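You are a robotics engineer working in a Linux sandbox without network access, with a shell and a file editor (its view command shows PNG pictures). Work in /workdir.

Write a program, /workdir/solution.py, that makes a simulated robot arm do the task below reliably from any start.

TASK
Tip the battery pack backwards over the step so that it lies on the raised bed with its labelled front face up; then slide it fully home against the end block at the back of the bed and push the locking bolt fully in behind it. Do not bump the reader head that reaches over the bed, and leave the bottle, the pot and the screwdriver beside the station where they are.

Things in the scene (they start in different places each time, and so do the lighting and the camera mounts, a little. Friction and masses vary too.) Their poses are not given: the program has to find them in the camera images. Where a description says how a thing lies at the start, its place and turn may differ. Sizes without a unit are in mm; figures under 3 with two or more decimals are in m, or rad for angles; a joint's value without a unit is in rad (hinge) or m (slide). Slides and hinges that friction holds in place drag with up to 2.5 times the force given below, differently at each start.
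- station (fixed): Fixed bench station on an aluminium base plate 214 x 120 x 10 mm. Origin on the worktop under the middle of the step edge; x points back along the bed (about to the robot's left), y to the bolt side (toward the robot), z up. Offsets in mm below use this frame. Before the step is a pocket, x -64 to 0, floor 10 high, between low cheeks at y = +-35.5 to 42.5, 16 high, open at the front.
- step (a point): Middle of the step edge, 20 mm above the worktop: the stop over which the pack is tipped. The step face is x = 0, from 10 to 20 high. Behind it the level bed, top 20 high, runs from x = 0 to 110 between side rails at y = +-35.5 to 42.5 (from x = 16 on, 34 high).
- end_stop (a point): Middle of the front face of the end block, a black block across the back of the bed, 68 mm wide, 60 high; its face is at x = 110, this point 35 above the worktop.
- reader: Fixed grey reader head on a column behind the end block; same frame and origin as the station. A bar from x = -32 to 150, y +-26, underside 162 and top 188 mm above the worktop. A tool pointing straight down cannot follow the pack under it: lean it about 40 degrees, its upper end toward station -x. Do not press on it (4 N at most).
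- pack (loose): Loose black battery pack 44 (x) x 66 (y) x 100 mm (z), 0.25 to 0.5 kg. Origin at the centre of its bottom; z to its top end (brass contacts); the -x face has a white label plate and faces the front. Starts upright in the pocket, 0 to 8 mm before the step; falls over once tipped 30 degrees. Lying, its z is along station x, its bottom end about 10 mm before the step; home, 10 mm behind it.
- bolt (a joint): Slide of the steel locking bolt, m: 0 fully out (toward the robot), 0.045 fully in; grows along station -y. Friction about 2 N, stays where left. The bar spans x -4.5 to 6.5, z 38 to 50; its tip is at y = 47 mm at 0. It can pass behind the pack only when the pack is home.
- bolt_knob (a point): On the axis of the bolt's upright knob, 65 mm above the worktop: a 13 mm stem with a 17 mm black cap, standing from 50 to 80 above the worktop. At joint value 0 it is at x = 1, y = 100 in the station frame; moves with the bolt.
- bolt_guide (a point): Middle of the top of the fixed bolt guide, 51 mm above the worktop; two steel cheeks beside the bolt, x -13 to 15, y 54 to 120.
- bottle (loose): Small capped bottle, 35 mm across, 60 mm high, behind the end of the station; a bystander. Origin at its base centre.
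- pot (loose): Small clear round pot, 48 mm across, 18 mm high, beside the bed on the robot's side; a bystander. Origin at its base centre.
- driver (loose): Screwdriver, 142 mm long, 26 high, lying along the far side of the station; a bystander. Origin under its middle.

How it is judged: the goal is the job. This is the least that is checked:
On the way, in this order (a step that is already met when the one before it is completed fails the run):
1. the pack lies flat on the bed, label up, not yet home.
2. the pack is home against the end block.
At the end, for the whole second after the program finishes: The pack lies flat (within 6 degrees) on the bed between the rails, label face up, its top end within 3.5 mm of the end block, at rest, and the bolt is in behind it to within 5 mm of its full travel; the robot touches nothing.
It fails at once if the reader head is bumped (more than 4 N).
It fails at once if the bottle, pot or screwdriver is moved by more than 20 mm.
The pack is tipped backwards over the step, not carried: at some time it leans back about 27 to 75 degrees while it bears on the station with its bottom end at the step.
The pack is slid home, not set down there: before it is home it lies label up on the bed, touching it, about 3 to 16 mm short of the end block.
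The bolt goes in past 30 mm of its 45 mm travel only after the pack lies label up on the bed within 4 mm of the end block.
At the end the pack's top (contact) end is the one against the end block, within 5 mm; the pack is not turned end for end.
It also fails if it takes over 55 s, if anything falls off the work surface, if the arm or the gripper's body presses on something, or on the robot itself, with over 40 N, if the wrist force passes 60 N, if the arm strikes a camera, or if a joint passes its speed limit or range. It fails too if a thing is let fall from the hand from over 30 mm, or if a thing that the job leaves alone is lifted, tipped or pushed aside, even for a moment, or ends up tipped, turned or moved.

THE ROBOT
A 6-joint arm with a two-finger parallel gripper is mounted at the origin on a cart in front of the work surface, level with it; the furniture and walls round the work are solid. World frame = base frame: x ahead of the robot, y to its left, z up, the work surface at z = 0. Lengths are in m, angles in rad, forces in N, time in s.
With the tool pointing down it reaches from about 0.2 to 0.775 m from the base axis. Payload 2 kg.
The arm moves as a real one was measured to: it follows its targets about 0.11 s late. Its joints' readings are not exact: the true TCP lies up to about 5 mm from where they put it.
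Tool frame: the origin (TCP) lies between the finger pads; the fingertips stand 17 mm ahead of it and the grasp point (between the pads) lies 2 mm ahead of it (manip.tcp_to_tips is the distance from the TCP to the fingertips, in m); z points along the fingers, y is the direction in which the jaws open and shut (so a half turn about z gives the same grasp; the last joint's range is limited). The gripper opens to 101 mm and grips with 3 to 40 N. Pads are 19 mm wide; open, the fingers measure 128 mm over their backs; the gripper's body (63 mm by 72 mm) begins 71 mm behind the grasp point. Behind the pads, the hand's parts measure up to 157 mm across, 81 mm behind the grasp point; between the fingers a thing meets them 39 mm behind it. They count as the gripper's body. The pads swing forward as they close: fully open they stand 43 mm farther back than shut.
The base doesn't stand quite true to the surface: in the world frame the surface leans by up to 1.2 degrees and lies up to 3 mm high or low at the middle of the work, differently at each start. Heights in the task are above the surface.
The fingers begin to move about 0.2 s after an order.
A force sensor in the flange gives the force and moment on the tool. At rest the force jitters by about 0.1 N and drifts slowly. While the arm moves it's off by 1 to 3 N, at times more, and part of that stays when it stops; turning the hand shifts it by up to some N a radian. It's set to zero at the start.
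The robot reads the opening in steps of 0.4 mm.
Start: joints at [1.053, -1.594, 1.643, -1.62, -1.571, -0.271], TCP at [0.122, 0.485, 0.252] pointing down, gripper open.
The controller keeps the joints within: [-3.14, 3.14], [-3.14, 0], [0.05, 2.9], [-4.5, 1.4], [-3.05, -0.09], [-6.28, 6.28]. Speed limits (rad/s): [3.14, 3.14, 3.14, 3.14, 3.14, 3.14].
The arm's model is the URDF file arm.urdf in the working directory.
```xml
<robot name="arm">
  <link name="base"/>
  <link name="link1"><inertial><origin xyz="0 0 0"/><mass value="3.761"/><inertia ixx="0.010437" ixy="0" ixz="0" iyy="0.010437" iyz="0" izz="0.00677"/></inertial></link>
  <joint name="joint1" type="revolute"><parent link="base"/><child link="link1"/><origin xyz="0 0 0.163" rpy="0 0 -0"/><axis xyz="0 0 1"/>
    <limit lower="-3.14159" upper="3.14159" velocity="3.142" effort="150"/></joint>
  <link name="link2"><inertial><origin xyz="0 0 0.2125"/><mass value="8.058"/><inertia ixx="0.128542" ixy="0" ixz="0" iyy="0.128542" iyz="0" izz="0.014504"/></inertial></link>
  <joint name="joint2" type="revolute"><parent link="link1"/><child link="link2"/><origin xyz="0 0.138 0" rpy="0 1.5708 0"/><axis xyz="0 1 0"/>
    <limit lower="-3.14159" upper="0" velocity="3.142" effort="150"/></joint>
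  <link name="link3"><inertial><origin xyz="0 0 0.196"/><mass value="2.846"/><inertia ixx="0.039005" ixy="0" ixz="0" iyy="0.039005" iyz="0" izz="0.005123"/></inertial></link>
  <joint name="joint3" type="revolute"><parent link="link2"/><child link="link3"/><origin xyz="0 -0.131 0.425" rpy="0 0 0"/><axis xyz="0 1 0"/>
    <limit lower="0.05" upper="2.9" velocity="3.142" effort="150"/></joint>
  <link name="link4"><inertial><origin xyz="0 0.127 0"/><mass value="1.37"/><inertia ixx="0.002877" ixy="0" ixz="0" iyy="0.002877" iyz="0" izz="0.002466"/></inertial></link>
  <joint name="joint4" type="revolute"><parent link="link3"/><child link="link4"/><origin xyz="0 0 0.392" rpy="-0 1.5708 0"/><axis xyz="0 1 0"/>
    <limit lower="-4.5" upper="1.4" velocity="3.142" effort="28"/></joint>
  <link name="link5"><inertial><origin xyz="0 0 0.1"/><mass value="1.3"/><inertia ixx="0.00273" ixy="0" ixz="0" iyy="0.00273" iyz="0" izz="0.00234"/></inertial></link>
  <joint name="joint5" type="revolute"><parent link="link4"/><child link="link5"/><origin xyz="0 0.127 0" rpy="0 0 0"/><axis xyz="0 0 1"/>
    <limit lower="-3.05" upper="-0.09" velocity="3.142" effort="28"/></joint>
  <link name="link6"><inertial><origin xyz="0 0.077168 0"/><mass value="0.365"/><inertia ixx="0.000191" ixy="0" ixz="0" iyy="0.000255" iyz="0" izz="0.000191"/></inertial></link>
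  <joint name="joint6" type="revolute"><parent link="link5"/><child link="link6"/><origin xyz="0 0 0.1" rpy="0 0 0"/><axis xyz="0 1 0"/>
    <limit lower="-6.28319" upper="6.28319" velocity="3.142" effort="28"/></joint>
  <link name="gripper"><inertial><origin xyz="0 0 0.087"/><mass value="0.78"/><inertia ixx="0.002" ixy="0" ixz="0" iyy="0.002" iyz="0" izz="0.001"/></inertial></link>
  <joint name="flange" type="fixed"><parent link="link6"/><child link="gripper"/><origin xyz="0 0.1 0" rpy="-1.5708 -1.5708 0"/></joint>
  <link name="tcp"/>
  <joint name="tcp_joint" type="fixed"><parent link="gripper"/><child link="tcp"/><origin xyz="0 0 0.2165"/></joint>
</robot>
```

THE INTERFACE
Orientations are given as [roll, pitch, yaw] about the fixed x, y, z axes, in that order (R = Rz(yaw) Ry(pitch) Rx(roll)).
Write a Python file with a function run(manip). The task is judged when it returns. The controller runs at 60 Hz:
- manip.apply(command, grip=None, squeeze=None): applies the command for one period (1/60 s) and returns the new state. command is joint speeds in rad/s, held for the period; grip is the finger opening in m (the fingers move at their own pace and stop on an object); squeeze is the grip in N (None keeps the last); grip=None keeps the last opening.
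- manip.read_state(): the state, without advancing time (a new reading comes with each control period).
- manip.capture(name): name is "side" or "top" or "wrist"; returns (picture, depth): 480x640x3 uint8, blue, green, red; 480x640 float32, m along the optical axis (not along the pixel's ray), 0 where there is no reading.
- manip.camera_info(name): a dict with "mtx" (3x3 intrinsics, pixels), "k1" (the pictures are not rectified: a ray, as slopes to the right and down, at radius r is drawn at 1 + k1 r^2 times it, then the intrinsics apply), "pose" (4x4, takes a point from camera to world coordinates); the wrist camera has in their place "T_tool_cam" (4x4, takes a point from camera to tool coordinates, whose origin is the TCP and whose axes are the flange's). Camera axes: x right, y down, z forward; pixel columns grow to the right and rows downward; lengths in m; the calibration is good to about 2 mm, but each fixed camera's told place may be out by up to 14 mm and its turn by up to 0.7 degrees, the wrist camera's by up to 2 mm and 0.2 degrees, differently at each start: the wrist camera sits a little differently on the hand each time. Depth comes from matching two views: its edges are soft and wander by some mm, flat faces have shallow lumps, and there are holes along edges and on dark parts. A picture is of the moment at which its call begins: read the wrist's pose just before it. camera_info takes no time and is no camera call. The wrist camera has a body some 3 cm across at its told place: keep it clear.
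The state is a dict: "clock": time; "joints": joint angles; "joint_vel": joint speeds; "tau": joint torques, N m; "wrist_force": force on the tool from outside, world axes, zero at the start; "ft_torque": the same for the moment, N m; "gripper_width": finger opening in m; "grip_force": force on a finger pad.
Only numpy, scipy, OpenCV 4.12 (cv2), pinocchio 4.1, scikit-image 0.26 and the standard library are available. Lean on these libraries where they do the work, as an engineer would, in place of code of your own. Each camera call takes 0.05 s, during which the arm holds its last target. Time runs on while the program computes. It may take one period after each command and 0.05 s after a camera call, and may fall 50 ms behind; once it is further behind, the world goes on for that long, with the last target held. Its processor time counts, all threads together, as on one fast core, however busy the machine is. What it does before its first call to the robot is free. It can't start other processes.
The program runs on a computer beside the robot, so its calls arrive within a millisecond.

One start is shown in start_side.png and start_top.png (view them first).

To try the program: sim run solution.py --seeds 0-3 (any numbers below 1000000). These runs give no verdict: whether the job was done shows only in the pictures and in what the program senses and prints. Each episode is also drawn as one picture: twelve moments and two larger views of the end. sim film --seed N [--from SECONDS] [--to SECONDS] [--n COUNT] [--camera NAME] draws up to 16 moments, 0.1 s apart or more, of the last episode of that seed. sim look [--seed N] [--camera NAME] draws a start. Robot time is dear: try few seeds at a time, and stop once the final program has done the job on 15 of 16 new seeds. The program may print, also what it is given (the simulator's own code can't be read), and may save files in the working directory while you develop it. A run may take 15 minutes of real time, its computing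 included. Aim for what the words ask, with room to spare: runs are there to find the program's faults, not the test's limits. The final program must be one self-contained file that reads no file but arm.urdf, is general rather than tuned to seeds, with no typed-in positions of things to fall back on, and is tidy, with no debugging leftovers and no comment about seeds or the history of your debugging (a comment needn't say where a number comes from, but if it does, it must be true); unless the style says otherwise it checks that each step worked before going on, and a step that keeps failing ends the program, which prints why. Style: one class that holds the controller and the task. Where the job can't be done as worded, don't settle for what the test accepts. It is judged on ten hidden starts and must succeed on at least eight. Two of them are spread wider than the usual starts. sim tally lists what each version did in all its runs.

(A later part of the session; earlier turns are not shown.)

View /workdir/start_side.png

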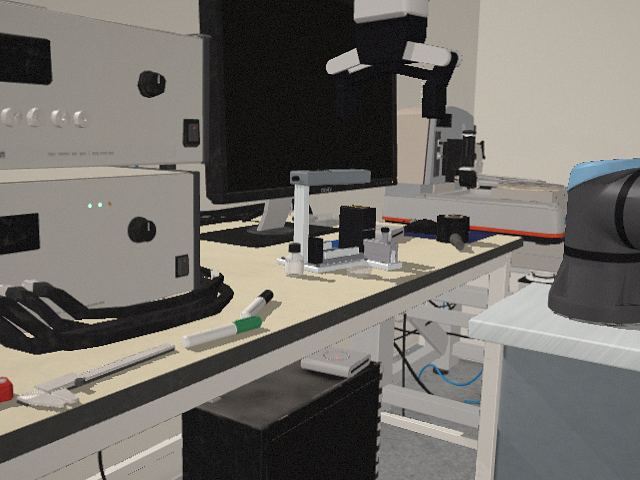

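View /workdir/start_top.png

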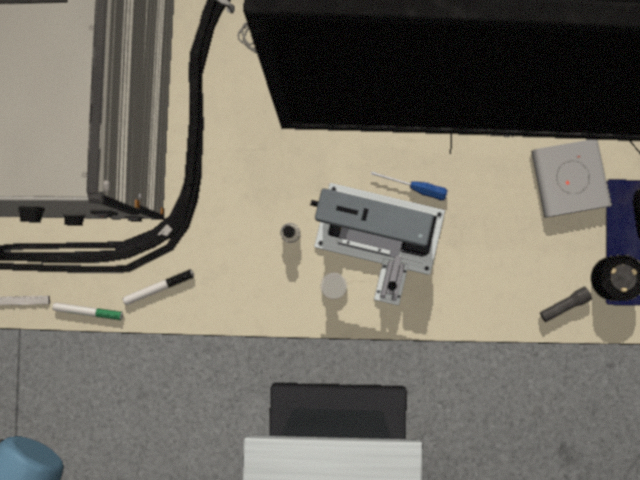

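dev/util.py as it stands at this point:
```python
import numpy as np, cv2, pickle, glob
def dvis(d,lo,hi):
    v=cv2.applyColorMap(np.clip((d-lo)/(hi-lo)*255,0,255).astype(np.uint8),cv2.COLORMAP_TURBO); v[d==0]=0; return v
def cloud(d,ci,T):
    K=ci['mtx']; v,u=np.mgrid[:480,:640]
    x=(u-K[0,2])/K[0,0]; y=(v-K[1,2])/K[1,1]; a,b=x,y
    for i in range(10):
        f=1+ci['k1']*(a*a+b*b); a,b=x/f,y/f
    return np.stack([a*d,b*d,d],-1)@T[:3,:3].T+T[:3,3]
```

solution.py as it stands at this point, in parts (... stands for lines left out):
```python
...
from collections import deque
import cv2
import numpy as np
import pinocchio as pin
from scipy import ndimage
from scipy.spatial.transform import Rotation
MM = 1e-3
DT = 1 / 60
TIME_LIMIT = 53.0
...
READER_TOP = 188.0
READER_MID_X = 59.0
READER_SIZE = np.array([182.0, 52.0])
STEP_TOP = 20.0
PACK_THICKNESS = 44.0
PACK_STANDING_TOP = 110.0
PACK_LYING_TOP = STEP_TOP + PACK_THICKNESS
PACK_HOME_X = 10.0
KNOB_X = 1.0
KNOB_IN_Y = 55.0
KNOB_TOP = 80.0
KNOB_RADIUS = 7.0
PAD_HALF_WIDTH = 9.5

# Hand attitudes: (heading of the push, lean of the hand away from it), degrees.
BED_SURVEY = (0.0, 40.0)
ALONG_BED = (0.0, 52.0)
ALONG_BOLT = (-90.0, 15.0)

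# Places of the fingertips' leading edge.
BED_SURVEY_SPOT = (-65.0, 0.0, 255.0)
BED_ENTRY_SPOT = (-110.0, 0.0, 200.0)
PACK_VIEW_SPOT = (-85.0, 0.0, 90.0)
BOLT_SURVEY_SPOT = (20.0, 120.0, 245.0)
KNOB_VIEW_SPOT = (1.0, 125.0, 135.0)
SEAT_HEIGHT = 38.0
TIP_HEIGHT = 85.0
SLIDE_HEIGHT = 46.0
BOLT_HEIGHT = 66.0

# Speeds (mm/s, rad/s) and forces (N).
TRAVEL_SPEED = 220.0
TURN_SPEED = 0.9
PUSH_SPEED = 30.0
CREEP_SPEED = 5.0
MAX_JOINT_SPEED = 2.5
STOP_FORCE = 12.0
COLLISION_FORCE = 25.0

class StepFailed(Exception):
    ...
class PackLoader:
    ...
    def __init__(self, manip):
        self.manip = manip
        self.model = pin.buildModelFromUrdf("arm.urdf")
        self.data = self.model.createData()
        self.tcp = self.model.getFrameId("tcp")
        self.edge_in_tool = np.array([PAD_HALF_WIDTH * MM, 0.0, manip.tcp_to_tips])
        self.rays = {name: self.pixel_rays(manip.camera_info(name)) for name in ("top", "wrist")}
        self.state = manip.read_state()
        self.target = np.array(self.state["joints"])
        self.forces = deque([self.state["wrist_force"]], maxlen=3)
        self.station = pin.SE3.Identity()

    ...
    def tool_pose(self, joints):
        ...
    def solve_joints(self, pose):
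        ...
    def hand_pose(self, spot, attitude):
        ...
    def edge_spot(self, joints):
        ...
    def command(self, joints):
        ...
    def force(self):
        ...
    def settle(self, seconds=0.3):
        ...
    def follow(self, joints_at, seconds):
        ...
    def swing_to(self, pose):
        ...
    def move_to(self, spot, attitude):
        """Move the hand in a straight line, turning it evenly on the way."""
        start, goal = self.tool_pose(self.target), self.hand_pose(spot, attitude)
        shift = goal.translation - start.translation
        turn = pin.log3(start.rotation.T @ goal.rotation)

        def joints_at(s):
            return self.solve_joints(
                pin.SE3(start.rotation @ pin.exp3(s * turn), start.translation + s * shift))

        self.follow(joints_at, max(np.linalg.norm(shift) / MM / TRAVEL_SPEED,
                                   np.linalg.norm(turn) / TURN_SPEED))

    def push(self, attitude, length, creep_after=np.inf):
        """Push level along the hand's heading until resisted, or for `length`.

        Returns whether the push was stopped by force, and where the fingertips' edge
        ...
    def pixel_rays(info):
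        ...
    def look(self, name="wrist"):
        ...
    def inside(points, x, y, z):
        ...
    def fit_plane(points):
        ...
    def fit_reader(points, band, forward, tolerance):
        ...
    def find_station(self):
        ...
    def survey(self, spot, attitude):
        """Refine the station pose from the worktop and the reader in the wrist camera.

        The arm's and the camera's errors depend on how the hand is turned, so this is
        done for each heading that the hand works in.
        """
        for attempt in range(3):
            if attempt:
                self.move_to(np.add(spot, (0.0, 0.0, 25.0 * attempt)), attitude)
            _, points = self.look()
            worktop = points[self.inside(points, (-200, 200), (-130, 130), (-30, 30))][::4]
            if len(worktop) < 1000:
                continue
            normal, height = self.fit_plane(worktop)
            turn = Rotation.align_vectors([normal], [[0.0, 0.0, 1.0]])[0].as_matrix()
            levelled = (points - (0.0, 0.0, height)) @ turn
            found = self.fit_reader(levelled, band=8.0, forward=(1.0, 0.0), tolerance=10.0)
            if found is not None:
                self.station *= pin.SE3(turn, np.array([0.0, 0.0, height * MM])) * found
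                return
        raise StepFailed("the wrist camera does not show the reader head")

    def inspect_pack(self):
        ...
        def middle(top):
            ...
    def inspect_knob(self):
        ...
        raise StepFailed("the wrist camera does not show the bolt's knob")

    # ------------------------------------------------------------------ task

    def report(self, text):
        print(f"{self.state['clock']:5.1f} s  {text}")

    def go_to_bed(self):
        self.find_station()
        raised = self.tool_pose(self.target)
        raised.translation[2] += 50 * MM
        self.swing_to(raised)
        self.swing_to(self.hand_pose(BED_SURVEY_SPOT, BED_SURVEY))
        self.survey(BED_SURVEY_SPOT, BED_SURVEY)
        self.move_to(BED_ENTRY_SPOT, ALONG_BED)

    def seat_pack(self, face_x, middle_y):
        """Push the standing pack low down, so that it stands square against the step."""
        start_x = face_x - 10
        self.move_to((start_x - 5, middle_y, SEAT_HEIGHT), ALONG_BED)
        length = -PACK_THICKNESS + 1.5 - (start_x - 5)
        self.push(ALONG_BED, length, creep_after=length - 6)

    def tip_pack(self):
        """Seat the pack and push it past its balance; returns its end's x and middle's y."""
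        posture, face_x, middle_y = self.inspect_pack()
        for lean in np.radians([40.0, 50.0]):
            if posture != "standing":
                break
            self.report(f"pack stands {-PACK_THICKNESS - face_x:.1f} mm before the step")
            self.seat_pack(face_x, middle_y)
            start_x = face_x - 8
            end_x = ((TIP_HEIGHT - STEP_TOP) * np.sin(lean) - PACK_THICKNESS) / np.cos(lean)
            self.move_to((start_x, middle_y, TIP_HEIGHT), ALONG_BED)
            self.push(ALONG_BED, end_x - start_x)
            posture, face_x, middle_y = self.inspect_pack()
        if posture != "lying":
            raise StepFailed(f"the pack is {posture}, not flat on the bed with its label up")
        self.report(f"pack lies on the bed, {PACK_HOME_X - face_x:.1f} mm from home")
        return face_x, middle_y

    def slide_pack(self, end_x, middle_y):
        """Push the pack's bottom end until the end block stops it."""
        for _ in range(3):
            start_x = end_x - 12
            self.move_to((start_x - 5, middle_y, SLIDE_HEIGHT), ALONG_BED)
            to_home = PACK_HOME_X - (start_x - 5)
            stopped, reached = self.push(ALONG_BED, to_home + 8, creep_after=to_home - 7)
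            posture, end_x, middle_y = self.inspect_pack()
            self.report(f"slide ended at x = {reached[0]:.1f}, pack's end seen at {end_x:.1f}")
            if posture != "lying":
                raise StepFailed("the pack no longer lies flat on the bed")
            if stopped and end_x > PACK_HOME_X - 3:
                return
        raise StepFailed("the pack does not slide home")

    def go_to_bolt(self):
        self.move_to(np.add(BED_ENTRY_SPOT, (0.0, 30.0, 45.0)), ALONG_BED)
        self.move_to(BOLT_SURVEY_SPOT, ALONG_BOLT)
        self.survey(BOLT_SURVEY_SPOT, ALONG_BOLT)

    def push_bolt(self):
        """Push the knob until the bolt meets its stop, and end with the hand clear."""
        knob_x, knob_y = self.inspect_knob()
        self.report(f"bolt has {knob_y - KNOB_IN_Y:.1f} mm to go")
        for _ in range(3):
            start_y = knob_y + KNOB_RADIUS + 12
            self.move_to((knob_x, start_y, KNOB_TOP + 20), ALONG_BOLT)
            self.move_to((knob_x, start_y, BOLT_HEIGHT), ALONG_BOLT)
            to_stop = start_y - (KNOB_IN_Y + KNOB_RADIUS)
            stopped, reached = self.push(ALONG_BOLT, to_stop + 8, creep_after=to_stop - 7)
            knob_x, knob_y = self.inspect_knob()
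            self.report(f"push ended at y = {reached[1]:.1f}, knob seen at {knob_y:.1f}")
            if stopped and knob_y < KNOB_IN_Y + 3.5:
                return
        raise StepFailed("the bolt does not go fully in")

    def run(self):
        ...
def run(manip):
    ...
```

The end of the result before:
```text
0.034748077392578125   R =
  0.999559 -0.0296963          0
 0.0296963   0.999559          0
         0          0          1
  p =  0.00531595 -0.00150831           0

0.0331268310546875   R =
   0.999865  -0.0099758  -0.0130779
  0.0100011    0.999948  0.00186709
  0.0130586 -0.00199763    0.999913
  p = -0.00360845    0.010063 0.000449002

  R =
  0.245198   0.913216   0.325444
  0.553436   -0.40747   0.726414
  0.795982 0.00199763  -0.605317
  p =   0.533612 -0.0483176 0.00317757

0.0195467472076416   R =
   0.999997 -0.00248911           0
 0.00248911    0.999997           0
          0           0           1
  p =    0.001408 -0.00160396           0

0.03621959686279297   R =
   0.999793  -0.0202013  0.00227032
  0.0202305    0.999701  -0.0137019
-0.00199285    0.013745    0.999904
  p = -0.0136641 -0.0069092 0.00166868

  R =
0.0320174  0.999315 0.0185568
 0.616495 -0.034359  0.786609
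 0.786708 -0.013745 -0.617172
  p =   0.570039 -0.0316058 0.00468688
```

```bash
cd /workdir; cat solution.py dev/tail.py > dev/dbg.py; sim run dev/dbg.py --seeds 1
```

```text
seed 1: ran (27.32 s, 0.05 s of it while the program computed)
  peaks (forces smoothed over 0.04 s; joint_speed as a share of its limit): {'wrist_N': 15.02, 'joint_speed': 0.76}
  printed:
      4.5 s  pack stands 5.0 mm before the step
     11.0 s  pack lies on the bed, 31.3 mm from home
     16.4 s  slide ended at x = 14.0, pack's end seen at 11.3
     20.2 s  bolt has 36.7 mm to go
     26.0 s  push ended at y = 58.2, knob seen at 54.5
     26.0 s  done: the pack is home and the bolt is in
    /workdir/data/r_1799214724045.pkl [ 0.57  -0.013  0.001] [ 0.8  0.2 87.8]
seed 1 drawn, picture: /workdir/pics/film_4_1.png
1 run
```

View /workdir/pics/film_4_1.png

```bash
cd /workdir; sim film --seed 1 --from 8.3 --to 9.8 --n 16 --camera wrist; cat > dev/show.py <<'E'
import sys; sys.path.insert(0,'dev')
from util import *
np.set_printoptions(precision=1,suppress=True,linewidth=200)
L,V=pickle.load(open(sys.argv[1],'rb'))
for a,b,k in eval(sys.argv[2]):
    for r in L[(L[:,0]>a)&(L[:,0]<b)][::k]: print('%.2f'%r[0],r[1:4],r[4:7],r[7:10])
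    print()
cv2.imwrite('/tmp/z.png',cv2.vconcat([cv2.hconcat([v[1] for v in V[i:i+2]]) for i in (1,3)]+[cv2.hconcat([V[-2][1],V[-1][1]])]))
E
python3 dev/show.py data/r_1799214724045.pkl "[(5,10,6),(11.5,15.7,5),(21.5,25.2,6)]"
```

View /tmp/z.png

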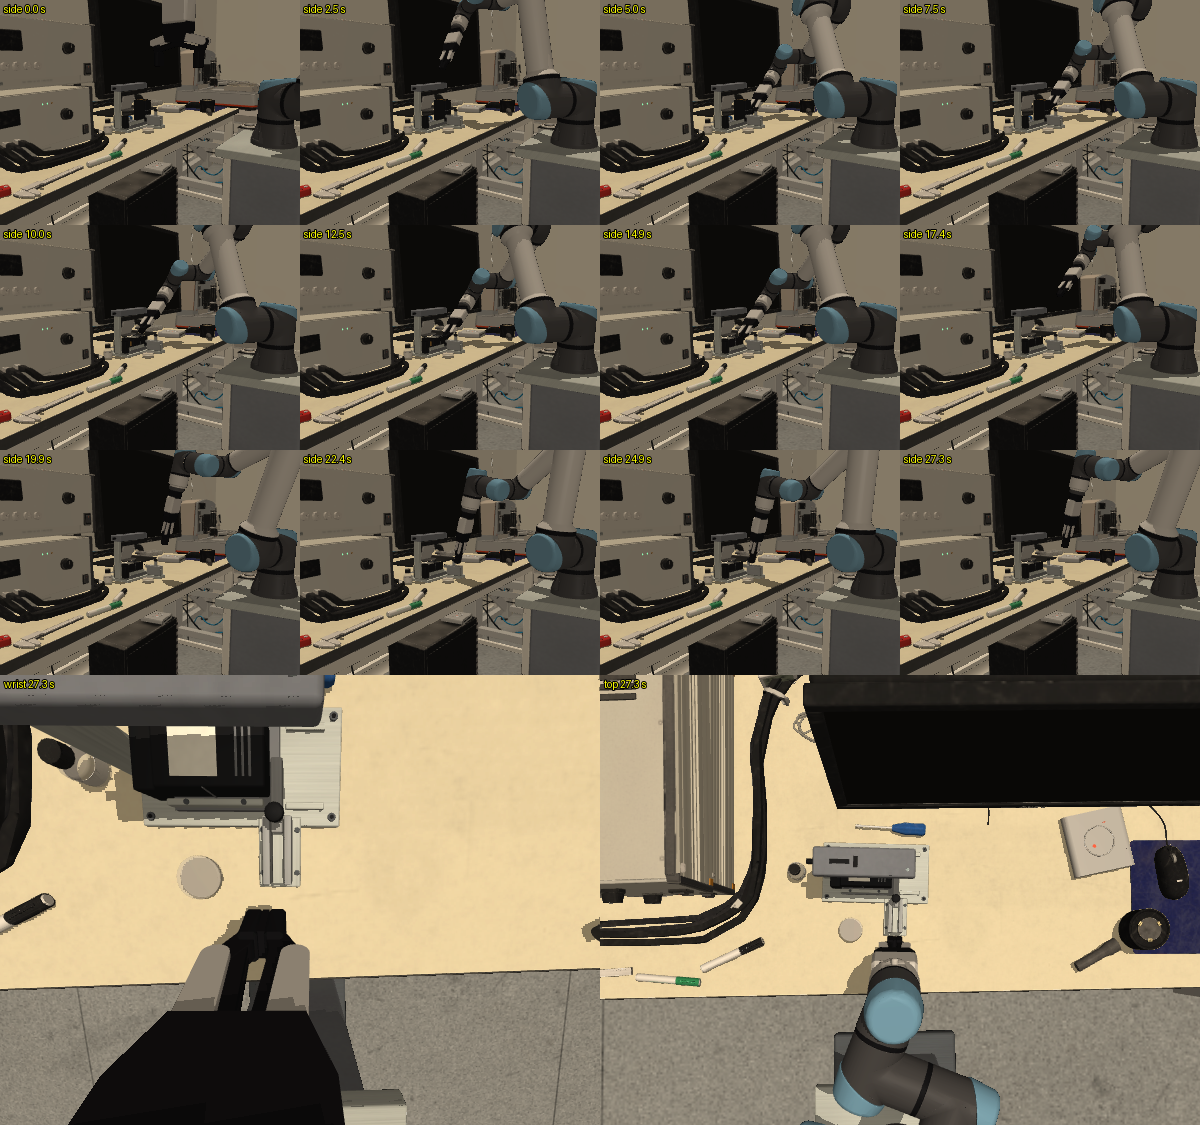

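```text
picture: /workdir/pics/part_0_1.png
5.02 [-64.   -0.3  38. ] [-64.9   0.   40.7] [-0.3 -0.7 -3. ]
5.12 [-64.   -0.3  38. ] [-64.1  -0.2  38.4] [-0.2 -0.8 -2.4]
5.22 [-64.   -0.3  38. ] [-64.   -0.2  38. ] [-0.1 -0.7 -2.1]
5.32 [-63.6  -0.3  38. ] [-64.   -0.3  38. ] [-0.2 -0.8 -1.9]
5.42 [-61.5  -0.3  38. ] [-63.5  -0.3  38. ] [-0.6 -0.9 -2.3]
5.52 [-58.5  -0.3  38. ] [-61.5  -0.3  38. ] [-0.7 -0.7 -2.2]
5.62 [-55.5  -0.3  38. ] [-58.6  -0.3  38. ] [-0.5 -0.2 -2.7]
5.72 [-52.5  -0.3  38. ] [-55.6  -0.3  38. ] [-0.8 -0.3 -3.1]
5.82 [-49.5  -0.3  38. ] [-52.7  -0.3  38. ] [-1.  -0.5 -3.1]
5.92 [-47.   -0.3  38. ] [-49.7  -0.3  38. ] [-0.5 -0.2 -3. ]
6.02 [-46.3  -0.3  38. ] [-47.4  -0.3  38. ] [-0.3 -0.3 -3. ]
6.12 [-45.8  -0.3  38. ] [-46.4  -0.3  38. ] [-1.1 -0.5 -2.8]
6.22 [-45.3  -0.3  38. ] [-45.9  -0.3  38. ] [-1.3 -0.2 -2.7]
6.32 [-44.8  -0.3  38. ] [-45.4  -0.3  38. ] [-1.4 -0.  -3. ]
6.42 [-44.3  -0.3  38. ] [-44.9  -0.3  38. ] [-1.4 -0.1 -2.7]
6.52 [-43.8  -0.3  38. ] [-44.4  -0.3  38. ] [-1.6 -0.3 -2.8]
6.62 [-43.3  -0.3  38. ] [-43.9  -0.3  38. ] [-1.3 -0.5 -2.8]
6.72 [-42.8  -0.3  38. ] [-43.4  -0.3  38. ] [-1.5 -0.5 -2.7]
6.82 [-42.5  -0.3  38. ] [-42.9  -0.3  38. ] [-1.2 -0.7 -2.8]
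6.92 [-42.5  -0.3  38. ] [-42.6  -0.3  38. ] [-1.1 -0.6 -2.8]
7.02 [-42.9  -0.3  38. ] [-42.5  -0.3  38. ] [-1.1 -0.9 -2.5]
7.12 [-45.1  -0.3  38. ] [-43.2  -0.3  38. ] [-0.  -0.3 -2.6]
7.22 [-46.6  -0.3  38.2] [-45.   -0.3  38. ] [-0.2 -0.6 -2.8]
7.32 [-48.2  -0.3  45.4] [-46.4  -0.2  38.8] [-0.6 -0.3 -3.4]
7.42 [-52.1  -0.3  63.1] [-48.2  -0.   46.4] [-0.3 -0.2 -4.4]
7.52 [-55.8  -0.3  79.7] [-51.9  -0.2  62.3] [-0.5 -0.3 -2.4]
7.62 [-57.   -0.3  85. ] [-55.5  -0.5  77.4] [-0.6 -0.3 -2.6]
7.72 [-57.   -0.3  85. ] [-56.8  -0.5  83.7] [-0.5 -0.9 -2.1]
7.82 [-57.   -0.3  85. ] [-57.   -0.3  84.8] [-0.5 -0.9 -2.3]
7.92 [-57.   -0.3  85. ] [-57.   -0.3  85. ] [-0.5 -0.8 -2.8]
8.02 [-56.1  -0.3  85. ] [-56.9  -0.3  85. ] [-0.6 -1.  -2.5]
8.12 [-53.5  -0.3  85. ] [-56.   -0.3  85. ] [-0.7 -0.8 -2.4]
8.22 [-50.5  -0.3  85. ] [-53.6  -0.3  85. ] [-0.2 -0.9 -3.3]
8.32 [-47.5  -0.3  85. ] [-50.7  -0.3  85. ] [-1.1 -0.4 -2.8]
8.42 [-44.5  -0.3  85. ] [-47.7  -0.3  85. ] [-0.7 -0.6 -2.6]
8.52 [-41.5  -0.3  85. ] [-44.7  -0.3  85. ] [-0.7 -0.2 -2.6]
8.62 [-38.5  -0.3  85. ] [-41.7  -0.3  85. ] [-0.9 -0.5 -2.8]
8.72 [-35.5  -0.3  85. ] [-38.9  -0.4  85.2] [-4.2 -0.3  0.5]
8.82 [-32.5  -0.3  85. ] [-36.   -0.5  85.2] [-4.3 -0.5  1.2]
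8.92 [-29.5  -0.3  85. ] [-32.9  -0.5  85.3] [-3.7  0.1  1. ]
9.02 [-26.5  -0.3  85. ] [-29.9  -0.5  85.3] [-3.8 -0.7  0.5]
9.12 [-23.5  -0.3  85. ] [-26.9  -0.5  85.3] [-3.5 -0.6  0.9]
9.22 [-20.5  -0.3  85. ] [-23.8  -0.4  85.2] [-2.6 -0.9  0.9]
9.32 [-17.5  -0.3  85. ] [-20.8  -0.4  85.2] [-1.5 -0.6 -0.3]
9.42 [-14.5  -0.3  85. ] [-17.7  -0.4  85.2] [-1.3 -0.5 -1.4]
9.52 [-11.5  -0.3  85. ] [-14.7  -0.3  85.1] [-0.8 -0.7 -2.2]
9.62 [-8.5 -0.3 85. ] [-11.7  -0.3  85. ] [-0.4 -0.6 -2.4]
9.72 [-5.5 -0.3 85. ] [-8.7 -0.3 85. ] [-0.6 -0.9 -2.5]
9.82 [-2.5 -0.3 85. ] [-5.7 -0.3 85. ] [-0.8 -0.5 -2.4]
9.92 [-2.5 -0.3 85. ] [-3.2 -0.2 85. ] [-0.6 -0.1 -3.1]

11.52 [-38.3   0.1  46. ] [-40.6   0.3  48.3] [-0.1 -1.  -3.5]
11.60 [-38.3   0.1  46. ] [-38.7   0.2  46.5] [-0.2 -0.7 -2.9]
11.68 [-38.3   0.1  46. ] [-38.4   0.1  46.1] [-0.9 -0.7 -3. ]
11.77 [-38.3   0.1  46. ] [-38.3   0.1  46. ] [-0.7 -0.8 -2.8]
11.85 [-37.5   0.1  46. ] [-38.3   0.   46. ] [-1.  -0.7 -2.7]
11.93 [-35.3   0.1  46. ] [-37.6   0.   46. ] [-1.2 -0.9 -2.7]
12.02 [-32.8   0.1  46. ] [-35.8   0.   46. ] [-1.3 -1.3 -2.9]
12.10 [-30.3   0.1  46. ] [-33.5   0.   46. ] [-0.8 -1.1 -3.1]
12.18 [-27.8   0.1  46. ] [-31.   0.  46.] [-0.8 -0.8 -2.9]
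12.27 [-25.3   0.1  46. ] [-28.5   0.1  46. ] [-0.6 -0.7 -2.9]
12.35 [-22.8   0.1  46. ] [-26.   0.  46.] [-1.1 -0.9 -2.8]
12.43 [-20.3   0.1  46. ] [-23.5   0.   46. ] [-1.3 -0.4 -2.2]
12.52 [-17.8   0.1  46. ] [-21.   0.  46.] [-0.5 -0.3 -1.8]
12.60 [-15.3   0.1  46. ] [-18.6   0.   46. ] [-1.3 -0.4 -2.1]
12.68 [-12.8   0.1  46. ] [-16.1   0.   46. ] [-1.5 -0.4 -2.1]
12.77 [-10.3   0.1  46. ] [-13.6   0.   46. ] [-1.9  0.  -2.2]
12.85 [-7.8  0.1 46. ] [-11.1   0.   46. ] [-1.4 -0.9 -2.5]
12.93 [-5.3  0.1 46. ] [-8.6  0.  46. ] [-1.4 -1.  -2.5]
13.02 [-2.8  0.1 46. ] [-6.1  0.  46. ] [-2.4 -0.7 -2.3]
13.10 [-0.3  0.1 46. ] [-3.6  0.  46. ] [-1.6 -0.6 -2.4]
13.18 [ 2.2  0.1 46. ] [-1.1  0.  46. ] [-1.7 -0.5 -2.3]
13.27 [ 4.3  0.1 46. ] [ 1.4  0.  46. ] [-1.1 -1.1 -2.3]
13.35 [ 5.2  0.1 46. ] [ 3.5  0.  46. ] [-1.4 -1.1 -2.2]
13.43 [ 5.6  0.1 46. ] [ 4.8  0.  46. ] [-1.5 -0.8 -2.1]
13.52 [ 6.   0.1 46. ] [ 5.4  0.  46. ] [-1.3 -0.9 -1.9]
13.60 [ 6.4  0.1 46. ] [ 5.8  0.  46. ] [-1.7 -0.9 -2.1]
13.68 [ 6.8  0.1 46. ] [ 6.2  0.  46. ] [-1.7 -1.1 -2.3]
13.77 [ 7.3  0.1 46. ] [ 6.6  0.  46. ] [-1.5 -1.1 -2.5]
13.85 [ 7.7  0.1 46. ] [ 7.1  0.  46. ] [-1.4 -1.  -2.7]
13.93 [ 8.1  0.1 46. ] [ 7.5  0.  46. ] [-1.4 -0.7 -2.6]
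14.02 [ 8.5  0.1 46. ] [ 7.9  0.  46. ] [-1.6 -0.9 -2.7]
14.10 [ 8.9  0.1 46. ] [ 8.3  0.  46. ] [-1.4 -0.5 -2.4]
14.18 [ 9.3  0.1 46. ] [ 8.7  0.  46. ] [-1.6 -1.2 -2.1]
14.27 [ 9.8  0.1 46. ] [ 9.1  0.  46. ] [-1.6 -0.9 -2.4]
14.35 [10.2  0.1 46. ] [ 9.6  0.  46. ] [-1.7 -0.7 -2.3]
14.43 [10.6  0.1 46. ] [10.  0. 46.] [-1.5 -0.5 -2.7]
14.52 [11.   0.1 46. ] [10.4  0.  46. ] [-1.5 -0.4 -2.5]
14.60 [11.4  0.1 46. ] [10.8  0.  46. ] [-1.4 -0.7 -2.6]
14.68 [11.8  0.1 46. ] [11.2  0.  46. ] [-1.5 -0.6 -2.4]
14.77 [12.3  0.1 46. ] [11.6  0.  46. ] [-1.5 -0.7 -2.4]
14.85 [12.7  0.1 46. ] [12.1  0.  46. ] [-1.4 -0.6 -2.2]
14.93 [13.1  0.1 46. ] [12.5  0.  46. ] [-1.3 -0.3 -2.2]
15.02 [13.5  0.1 46. ] [12.9  0.  46. ] [-2.  -0.6 -2.2]
15.10 [13.9  0.1 46. ] [13.2 -0.  46. ] [-3.8 -0.6 -1.8]
15.18 [14.3  0.1 46. ] [13.5 -0.1 46. ] [-5.7 -1.3 -1.9]
15.27 [14.8  0.1 46. ] [13.6 -0.3 46. ] [-7.6 -1.8 -1.9]
15.35 [15.2  0.1 46. ] [13.8 -0.4 46. ] [-10.2  -2.8  -1.9]
15.43 [15.6  0.1 46. ] [14.  -0.5 46.1] [-12.9  -3.2  -1.4]
15.52 [12.9 -0.5 46.1] [13.8 -0.6 46.1] [-8.9 -2.5 -2.9]
15.60 [11.1 -0.5 46.1] [13.  -0.6 46.1] [-0.9 -0.5 -3.2]
15.68 [ 9.7 -0.5 46.2] [11.5 -0.5 46.1] [-0.3 -0.4 -3.3]

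21.52 [  1.6 110.4  66. ] [  1.6 110.7  66. ] [ 0.5  5.1 -0.2]
21.62 [  1.6 108.2  66. ] [  1.6 110.2  66. ] [ 0.4  5.4 -0.3]
21.72 [  1.6 105.2  66. ] [  1.6 108.2  66. ] [ 0.2  5.4 -0.3]
21.82 [  1.6 102.2  66. ] [  1.6 105.4  66. ] [ 0.6  4.8 -0.2]
21.92 [ 1.6 99.2 66. ] [  1.6 102.4  66. ] [ 0.2  5.8 -0.4]
22.02 [ 1.6 96.2 66. ] [ 1.6 99.4 66. ] [ 0.2  5.5 -1.1]
22.12 [ 1.6 93.2 66. ] [ 1.6 96.4 66. ] [ 0.6  7.  -0.2]
22.22 [ 1.6 90.2 66. ] [ 1.6 93.6 65.9] [0.3 7.9 0.8]
22.32 [ 1.6 87.2 66. ] [ 1.6 90.6 65.9] [-0.2  7.8  0.8]
22.42 [ 1.6 84.2 66. ] [ 1.6 87.6 65.9] [0.1 8.1 0.6]
22.52 [ 1.6 81.2 66. ] [ 1.6 84.6 65.9] [-0.2  8.2  1.1]
22.62 [ 1.6 78.2 66. ] [ 1.6 81.6 65.9] [0.3 8.2 1. ]
22.72 [ 1.6 75.2 66. ] [ 1.6 78.6 65.9] [0.  8.1 0.7]
22.82 [ 1.6 72.2 66. ] [ 1.6 75.6 65.9] [-0.2  7.8  1.1]
22.92 [ 1.6 69.2 66. ] [ 1.6 72.6 65.9] [0.3 7.7 1. ]
23.02 [ 1.6 67.1 66. ] [ 1.6 69.7 65.9] [0.5 8.  1. ]
23.12 [ 1.6 66.5 66. ] [ 1.6 67.6 66. ] [0.2 8.  1. ]
23.22 [ 1.6 66.  66. ] [ 1.6 66.7 65.9] [-0.   7.6  1.2]
23.32 [ 1.6 65.5 66. ] [ 1.6 66.2 65.9] [-0.1  8.   1.2]
23.42 [ 1.6 65.  66. ] [ 1.6 65.6 65.9] [-0.   7.8  1.3]
23.52 [ 1.6 64.5 66. ] [ 1.6 65.1 65.9] [0.  7.7 1.1]
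23.62 [ 1.6 64.  66. ] [ 1.6 64.6 65.9] [0.  7.8 1.3]
23.72 [ 1.6 63.5 66. ] [ 1.6 64.1 65.9] [-0.1  7.9  1.1]
23.82 [ 1.6 63.  66. ] [ 1.6 63.6 65.9] [-0.2  7.8  1.3]
23.92 [ 1.6 62.5 66. ] [ 1.6 63.1 65.9] [-0.3  7.8  1. ]
24.02 [ 1.6 62.  66. ] [ 1.6 62.6 65.9] [0.2 7.8 0.9]
24.12 [ 1.6 61.5 66. ] [ 1.6 62.1 65.9] [-0.2  7.8  0.8]
24.22 [ 1.6 61.  66. ] [ 1.6 61.6 65.9] [0.1 8.1 1.1]
24.32 [ 1.6 60.5 66. ] [ 1.6 61.1 65.9] [-0.4  8.   1.1]
24.42 [ 1.6 60.  66. ] [ 1.6 60.6 65.9] [0.1 8.1 1. ]
24.52 [ 1.6 59.5 66. ] [ 1.6 60.1 65.9] [0.2 7.9 0.8]
24.62 [ 1.6 59.  66. ] [ 1.5 59.6 65.9] [-0.1  7.9  0.9]
24.72 [ 1.6 58.5 66. ] [ 1.5 59.1 65.9] [0.3 7.9 1.1]
24.82 [ 1.6 58.  66. ] [ 1.5 58.7 65.9] [-0.1  9.9  2.2]
24.92 [ 1.6 57.5 66. ] [ 1.5 58.4 65.8] [-0.1 14.4  5.4]
25.02 [ 1.6 57.  66. ] [ 1.5 58.2 65.7] [-0.4 17.8  6.7]
25.12 [ 1.5 60.  65.7] [ 1.5 58.5 65.6] [-0.2 10.5  3. ]
```

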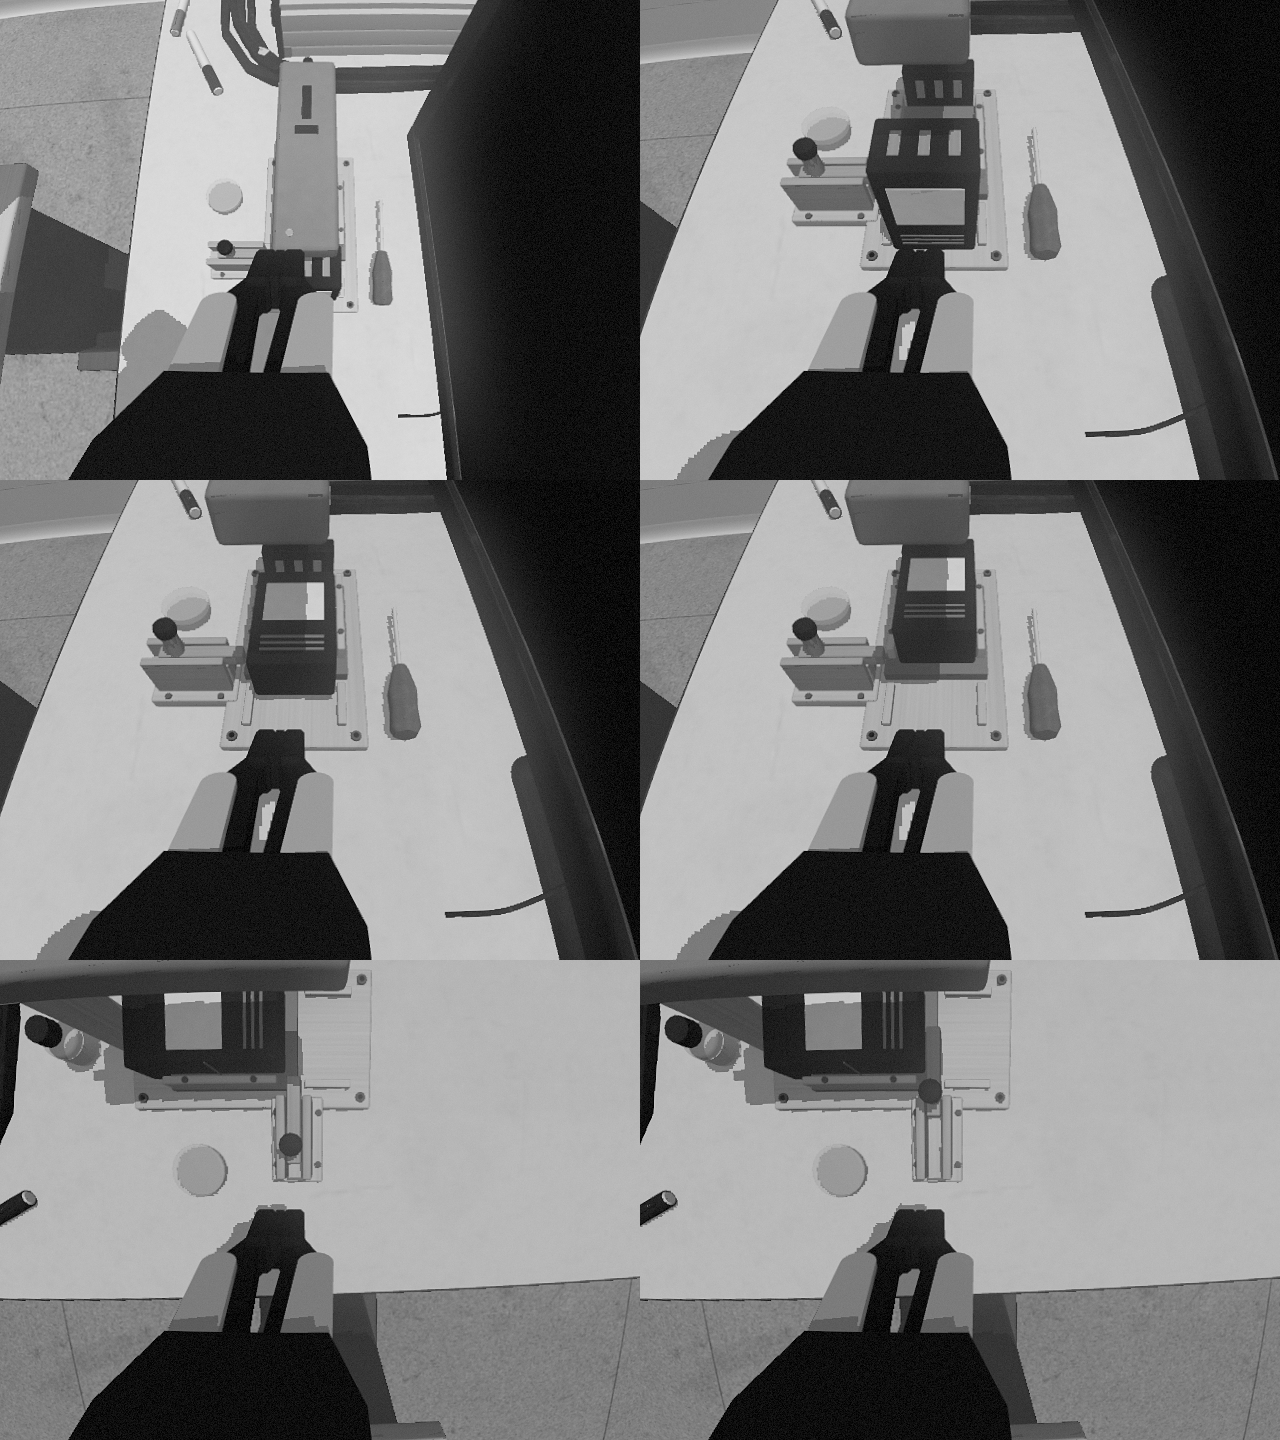

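View /workdir/pics/part_0_1.png

```bash
cd /workdir; sim film --seed 1 --from 9.2 --to 10.0 --n 9 --camera side; cat > /tmp/c.py <<'E'
import sys; sys.path[:0]=['dev','.']
from util import *
from solution import *
from scipy.spatial import cKDTree
np.set_printoptions(precision=2,suppress=True,linewidth=200)
d=pickle.load(open(glob.glob('data/p0*')[0],'rb'))
(i,z),ci=d['top']; P=cloud(z,ci,ci['pose'])[z>0]
P=P[(P[:,2]>.03)&(P[:,0]>.3)&((P[:,0]>.67)|(abs(P[:,1])>.22))]
P=P[::3]; P=np.vstack([P*[1,1,f] for f in (1,.8,.6,.4)]); furn=cKDTree(P)
class M:
    tcp_to_tips=.017
    def camera_info(s,n): return d[n][1]
    def read_state(s): return dict(joints=d['s']['joints'],wrist_force=np.zeros(3),clock=0)
    def apply(s,v,**k):
        Q.append(c.target+v/60); return dict(joints=Q[-1],wrist_force=np.zeros(3),clock=0)
def box(p,lo,hi): return np.linalg.norm(np.maximum(0,np.maximum(np.array(lo)-p,p-hi)),axis=-1)
body=np.array([[x,y,z] for x in (-36,0,36) for y in (-40,0,40) for z in np.arange(-210,-68,5)]+[[x,y,z] for x in (-14,14) for y in (-40,0,40) for z in np.arange(-70,-15,5)]+[[x,y,17] for x in (-9,9) for y in (-14,14)])*1e-3
for x in (.47,.58):
 for y in (-.13,.07):
  for yaw in (55,96):
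    Q=[]; c=PackLoader(M()); c.station=pin.SE3(pin.rpy.rpyToMatrix(0,0,np.radians(yaw)),np.array([x,y,0]))
    c.find_station=lambda:0; c.survey=lambda *a:0
    it=iter([('standing',-50,0),('lying',-20,0),('lying',10,0)]); ik=iter([(1,95),(1,55)])
    c.inspect_pack=lambda:(c.move_to(PACK_VIEW_SPOT,ALONG_BED),next(it))[1]
    c.inspect_knob=lambda:(c.move_to(KNOB_VIEW_SPOT,ALONG_BOLT),next(ik))[1]
    p=c.push; c.push=lambda *a,**k:(True,p(*a,**k)[1]); c.report=lambda t:print(t) if 'stop' in t else 0
    c.run(); Q=np.array(Q); R=[]
    for q in Q[::4]:
        T=c.tool_pose(q); B=body@T.rotation.T+T.translation; cam=T.act(d['wrist'][1]['T_tool_cam'][:3,3].copy())
        W=np.array([c.data.oMi[i].translation for i in (4,5,6)])
        loc=lambda p:(p-c.station.translation)@c.station.rotation*1e3
        R.append([box(loc(B),(-32,-26,162),(150,26,188)).min(),box(loc(cam),(-32,-26,162),(150,26,188))-20,furn.query(B[::7])[0].min()*1e3,furn.query(cam)[0]*1e3-20,furn.query(W)[0].min()*1e3-60])
    R=np.array(R); print(x,y,yaw,R.min(0).round(),(R.argmin(0)/15).round(1),'v',(abs(np.diff(Q,axis=0)).max()*60).round(2),Q.min(0),Q.max(0))
E
python3 /tmp/c.py
```

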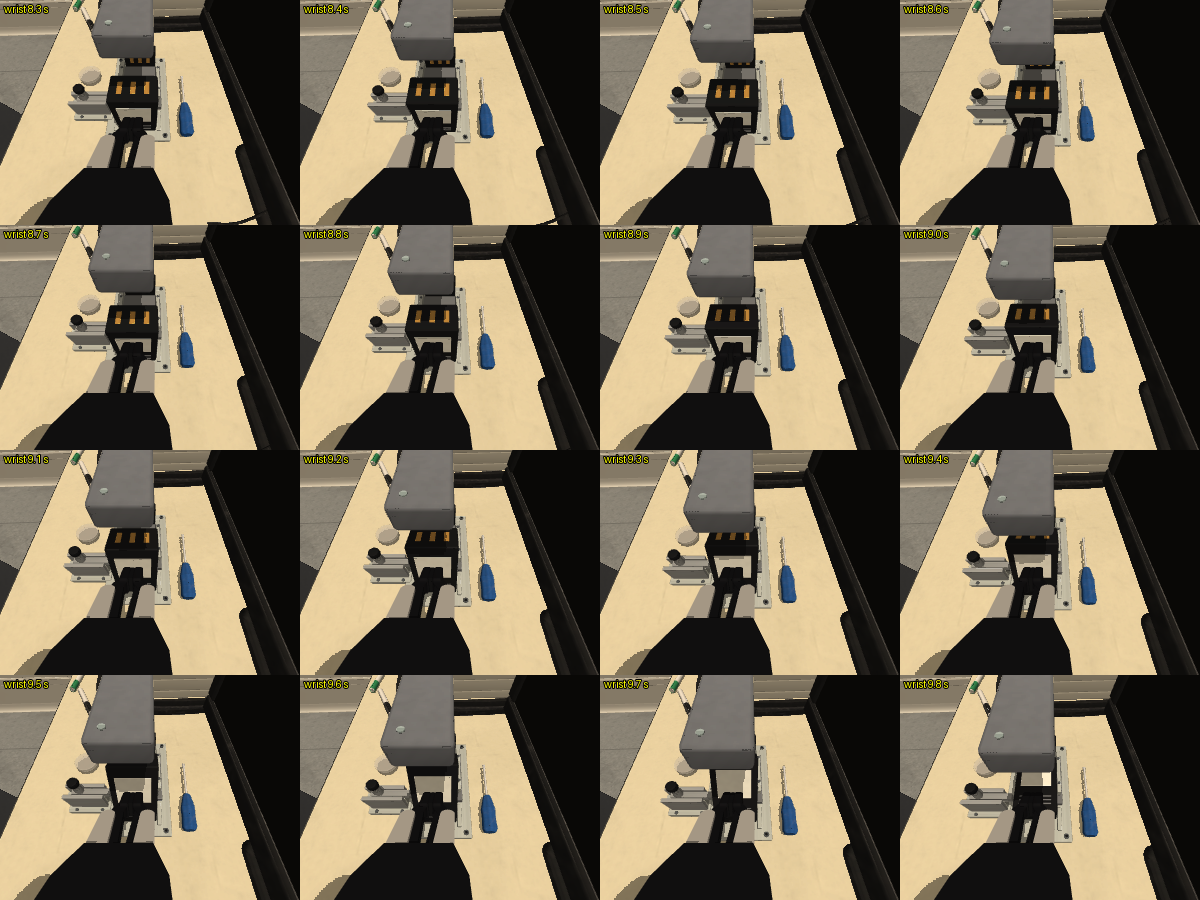

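```text
picture: /workdir/pics/part_1_1.png
0.47 -0.13 55 [ 23.  26.  83.  36. 145.] [ 9.3 15.   1.5  1.6  1.5] v 2.5 [-1.37 -2.26  1.51 -2.42 -1.62 -2.56] [ 1.05 -1.3   2.5  -1.06 -0.8   0.18]
0.47 -0.13 96 [23. 26. 34.  5. 49.] [ 9.5 15.2  1.7  1.7  2.1] v 1.81 [-1.14 -2.16  1.01 -2.28 -1.57 -2.85] [ 1.05 -0.91  2.47 -0.72 -1.11 -0.27]
0.47 0.07 55 [ 23.  26. 136.  95. 177.] [ 8.9 14.7  1.5  1.5 24.2] v 2.5 [-1.21 -2.46  1.51 -2.37 -1.77 -2.4 ] [ 1.05 -1.56  2.52 -1.07 -0.68  0.83]
0.47 0.07 96 [ 23.  26.  64.  38. 117.] [ 9.2 14.9  1.7  1.8  1.7] v 2.5 [-0.87 -2.26  1.5  -2.37 -1.57 -2.7 ] [ 1.05 -1.15  2.55 -0.94 -0.93 -0.27]
0.58 -0.13 55 [ 23.  26.  42.  -3. 120.] [ 9.1 14.8  1.5  1.5  1.8] v 2.5 [-1.15 -1.93  1.51 -2.45 -1.65 -2.34] [ 1.05 -1.16  2.26 -1.21 -0.72  0.3 ]
0.58 -0.13 96 [ 23.  26.   2.   4. -25.] [ 9.3 15.1  1.7  1.7  2.1] v 2.06 [-0.94 -1.87  0.57 -2.37 -1.57 -2.76] [ 1.05 -0.68  2.27 -0.58 -1.03 -0.27]
0.58 0.07 55 [ 23.  26.  63.  29. 100.] [ 8.7 14.5  1.5  1.5 24.5] v 2.5 [-0.92 -2.05  1.51 -2.58 -1.76 -2.05] [ 1.05 -1.28  2.3  -1.46 -0.66  0.77]
0.58 0.07 96 [23. 26.  5. -7. 19.] [ 9.1 14.9  1.7  1.7  3.7] v 2.46 [-0.7  -1.92  1.2  -2.44 -1.57 -2.59] [ 1.05 -0.95  2.34 -0.92 -0.87 -0.27]
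```

```bash
cd /workdir; python3 - <<'E'
s=open('solution.py').read()
def rep(a,b):
    global s
    assert s.count(a)>=1,a
    s=s.replace(a,b)
rep("PAD_HALF_WIDTH = 9.5","FINGERTIP_HALF_WIDTH = 7.0")
rep("np.array([PAD_HALF_WIDTH * MM, 0.0, manip.tcp_to_tips])","np.array([FINGERTIP_HALF_WIDTH * MM, 0.0, manip.tcp_to_tips])")
rep("BED_SURVEY = (0.0, 40.0)","ARRIVAL = (0.0, 10.0)\nBED_SURVEY = (0.0, 40.0)")
rep("BED_SURVEY_SPOT = (-65.0, 0.0, 255.0)","ARRIVAL_SPOT = (-90.0, 150.0, 290.0)\nBED_SURVEY_SPOT = (-85.0, 10.0, 260.0)")
rep("BED_ENTRY_SPOT = (-110.0, 0.0, 200.0)","BED_ENTRY_SPOT = (-110.0, 0.0, 200.0)\nBED_EXIT_SPOT = (-115.0, 40.0, 245.0)")
rep("np.add(BED_ENTRY_SPOT, (0.0, 30.0, 45.0))","BED_EXIT_SPOT")
rep("""        self.swing_to(self.hand_pose(BED_SURVEY_SPOT, BED_SURVEY))
""","""        self.swing_to(self.hand_pose(ARRIVAL_SPOT, ARRIVAL))
""")
rep("""        self.move_to(BOLT_SURVEY_SPOT, ALONG_BOLT)
""","")
rep("""            if attempt:
                self.move_to(np.add(spot, (0.0, 0.0, 25.0 * attempt)), attitude)
""","""            self.move_to(np.add(spot, (0.0, 0.0, 25.0 * attempt)), attitude)
""")
rep("""        self.follow(joints_at, max(np.linalg.norm(shift) / MM / TRAVEL_SPEED,
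                                   np.linalg.norm(turn) / TURN_SPEED))""","""        swing = np.abs(self.solve_joints(goal) - self.target).max()
        self.follow(joints_at, max(np.linalg.norm(shift) / MM / TRAVEL_SPEED, swing / TURN_SPEED))""")
rep("TRAVEL_SPEED = 220.0\nTURN_SPEED = 0.9","TRAVEL_SPEED = 170.0\nTURN_SPEED = 0.8")
rep("    def go_to_bed(self):\n",'    def go_to_bed(self):\n        """Come in on the robot\'s side of the station, away from the things behind it."""\n')
rep("to_home + 8,","to_home + 10,"); rep("to_stop + 8,","to_stop + 10,")
rep("""        start_x = face_x - 10
        self.move_to((start_x - 5, middle_y, SEAT_HEIGHT), ALONG_BED)
        length = -PACK_THICKNESS + 1.5 - (start_x - 5)
""","""        start_x = face_x - 15
        self.move_to((start_x, middle_y, SEAT_HEIGHT), ALONG_BED)
        length = -PACK_THICKNESS + 2 - start_x
""")
rep("""            start_x = end_x - 12
            self.move_to((start_x - 5, middle_y, SLIDE_HEIGHT), ALONG_BED)
            to_home = PACK_HOME_X - (start_x - 5)
""","""            start_x = end_x - 17
            self.move_to((start_x, middle_y, SLIDE_HEIGHT), ALONG_BED)
            to_home = PACK_HOME_X - start_x
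""")
rep("np.radians([40.0, 50.0])","np.radians([42.0, 48.0])")
open('solution.py','w').write(s)
E
sed -i 's/c.survey=lambda \*a:0/c.survey=lambda *a:c.move_to(*a)/' /tmp/c.py; python3 /tmp/c.py
```

```text
0.47 -0.13 55 [ 19.  25.  87. 118. 170.] [10.5 16.6  5.5  1.7  7.3] v 1.75 [-1.39 -2.27  1.51 -2.42 -1.62 -2.57] [ 1.05 -1.3   2.49 -1.04 -0.79  0.18]
0.47 -0.13 96 [ 19.  25.  87.  76. 114.] [10.9 17.1  5.9  1.9  5.9] v 1.5 [-1.15 -2.16  1.01 -2.29 -1.57 -2.86] [ 1.05 -0.92  2.46 -0.72 -1.11 -0.27]
0.47 0.07 55 [ 19.  25. 143. 179. 176.] [ 9.7 15.9 23.6  1.5 28.6] v 2.12 [-1.24 -2.49  1.51 -2.37 -1.76 -2.44] [ 1.05 -1.56  2.52 -1.02 -0.68  0.82]
0.47 0.07 96 [ 19.  25. 149. 138. 129.] [10.5 16.7  1.7  1.8  5.5] v 1.6 [-0.88 -2.25  1.51 -2.37 -1.57 -2.71] [ 1.05 -1.15  2.55 -0.93 -0.93 -0.27]
0.58 -0.13 55 [ 19.  25.  92.  75. 133.] [10.1 16.3 16.3  1.6  5.1] v 1.62 [-1.16 -1.94  1.51 -2.44 -1.65 -2.36] [ 1.05 -1.16  2.25 -1.2  -0.71  0.29]
0.58 -0.13 96 [19. 25. 41. 46. 21.] [10.7 16.9  5.4  1.8  6.9] v 1.55 [-0.95 -1.87  0.58 -2.37 -1.57 -2.77] [ 1.05 -0.69  2.26 -0.59 -1.02 -0.27]
0.58 0.07 55 [ 19.  25.  92. 107. 100.] [ 9.5 15.7 15.7  1.5 28.3] v 1.65 [-0.94 -2.07  1.51 -2.58 -1.75 -2.07] [ 1.05 -1.28  2.3  -1.42 -0.66  0.77]
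0.58 0.07 96 [19. 25. 45. 59. 19.] [10.3 16.5  5.1  5.8  4.7] v 1.59 [-0.72 -1.92  1.2  -2.44 -1.57 -2.61] [ 1.05 -0.96  2.33 -0.91 -0.86 -0.27]
```

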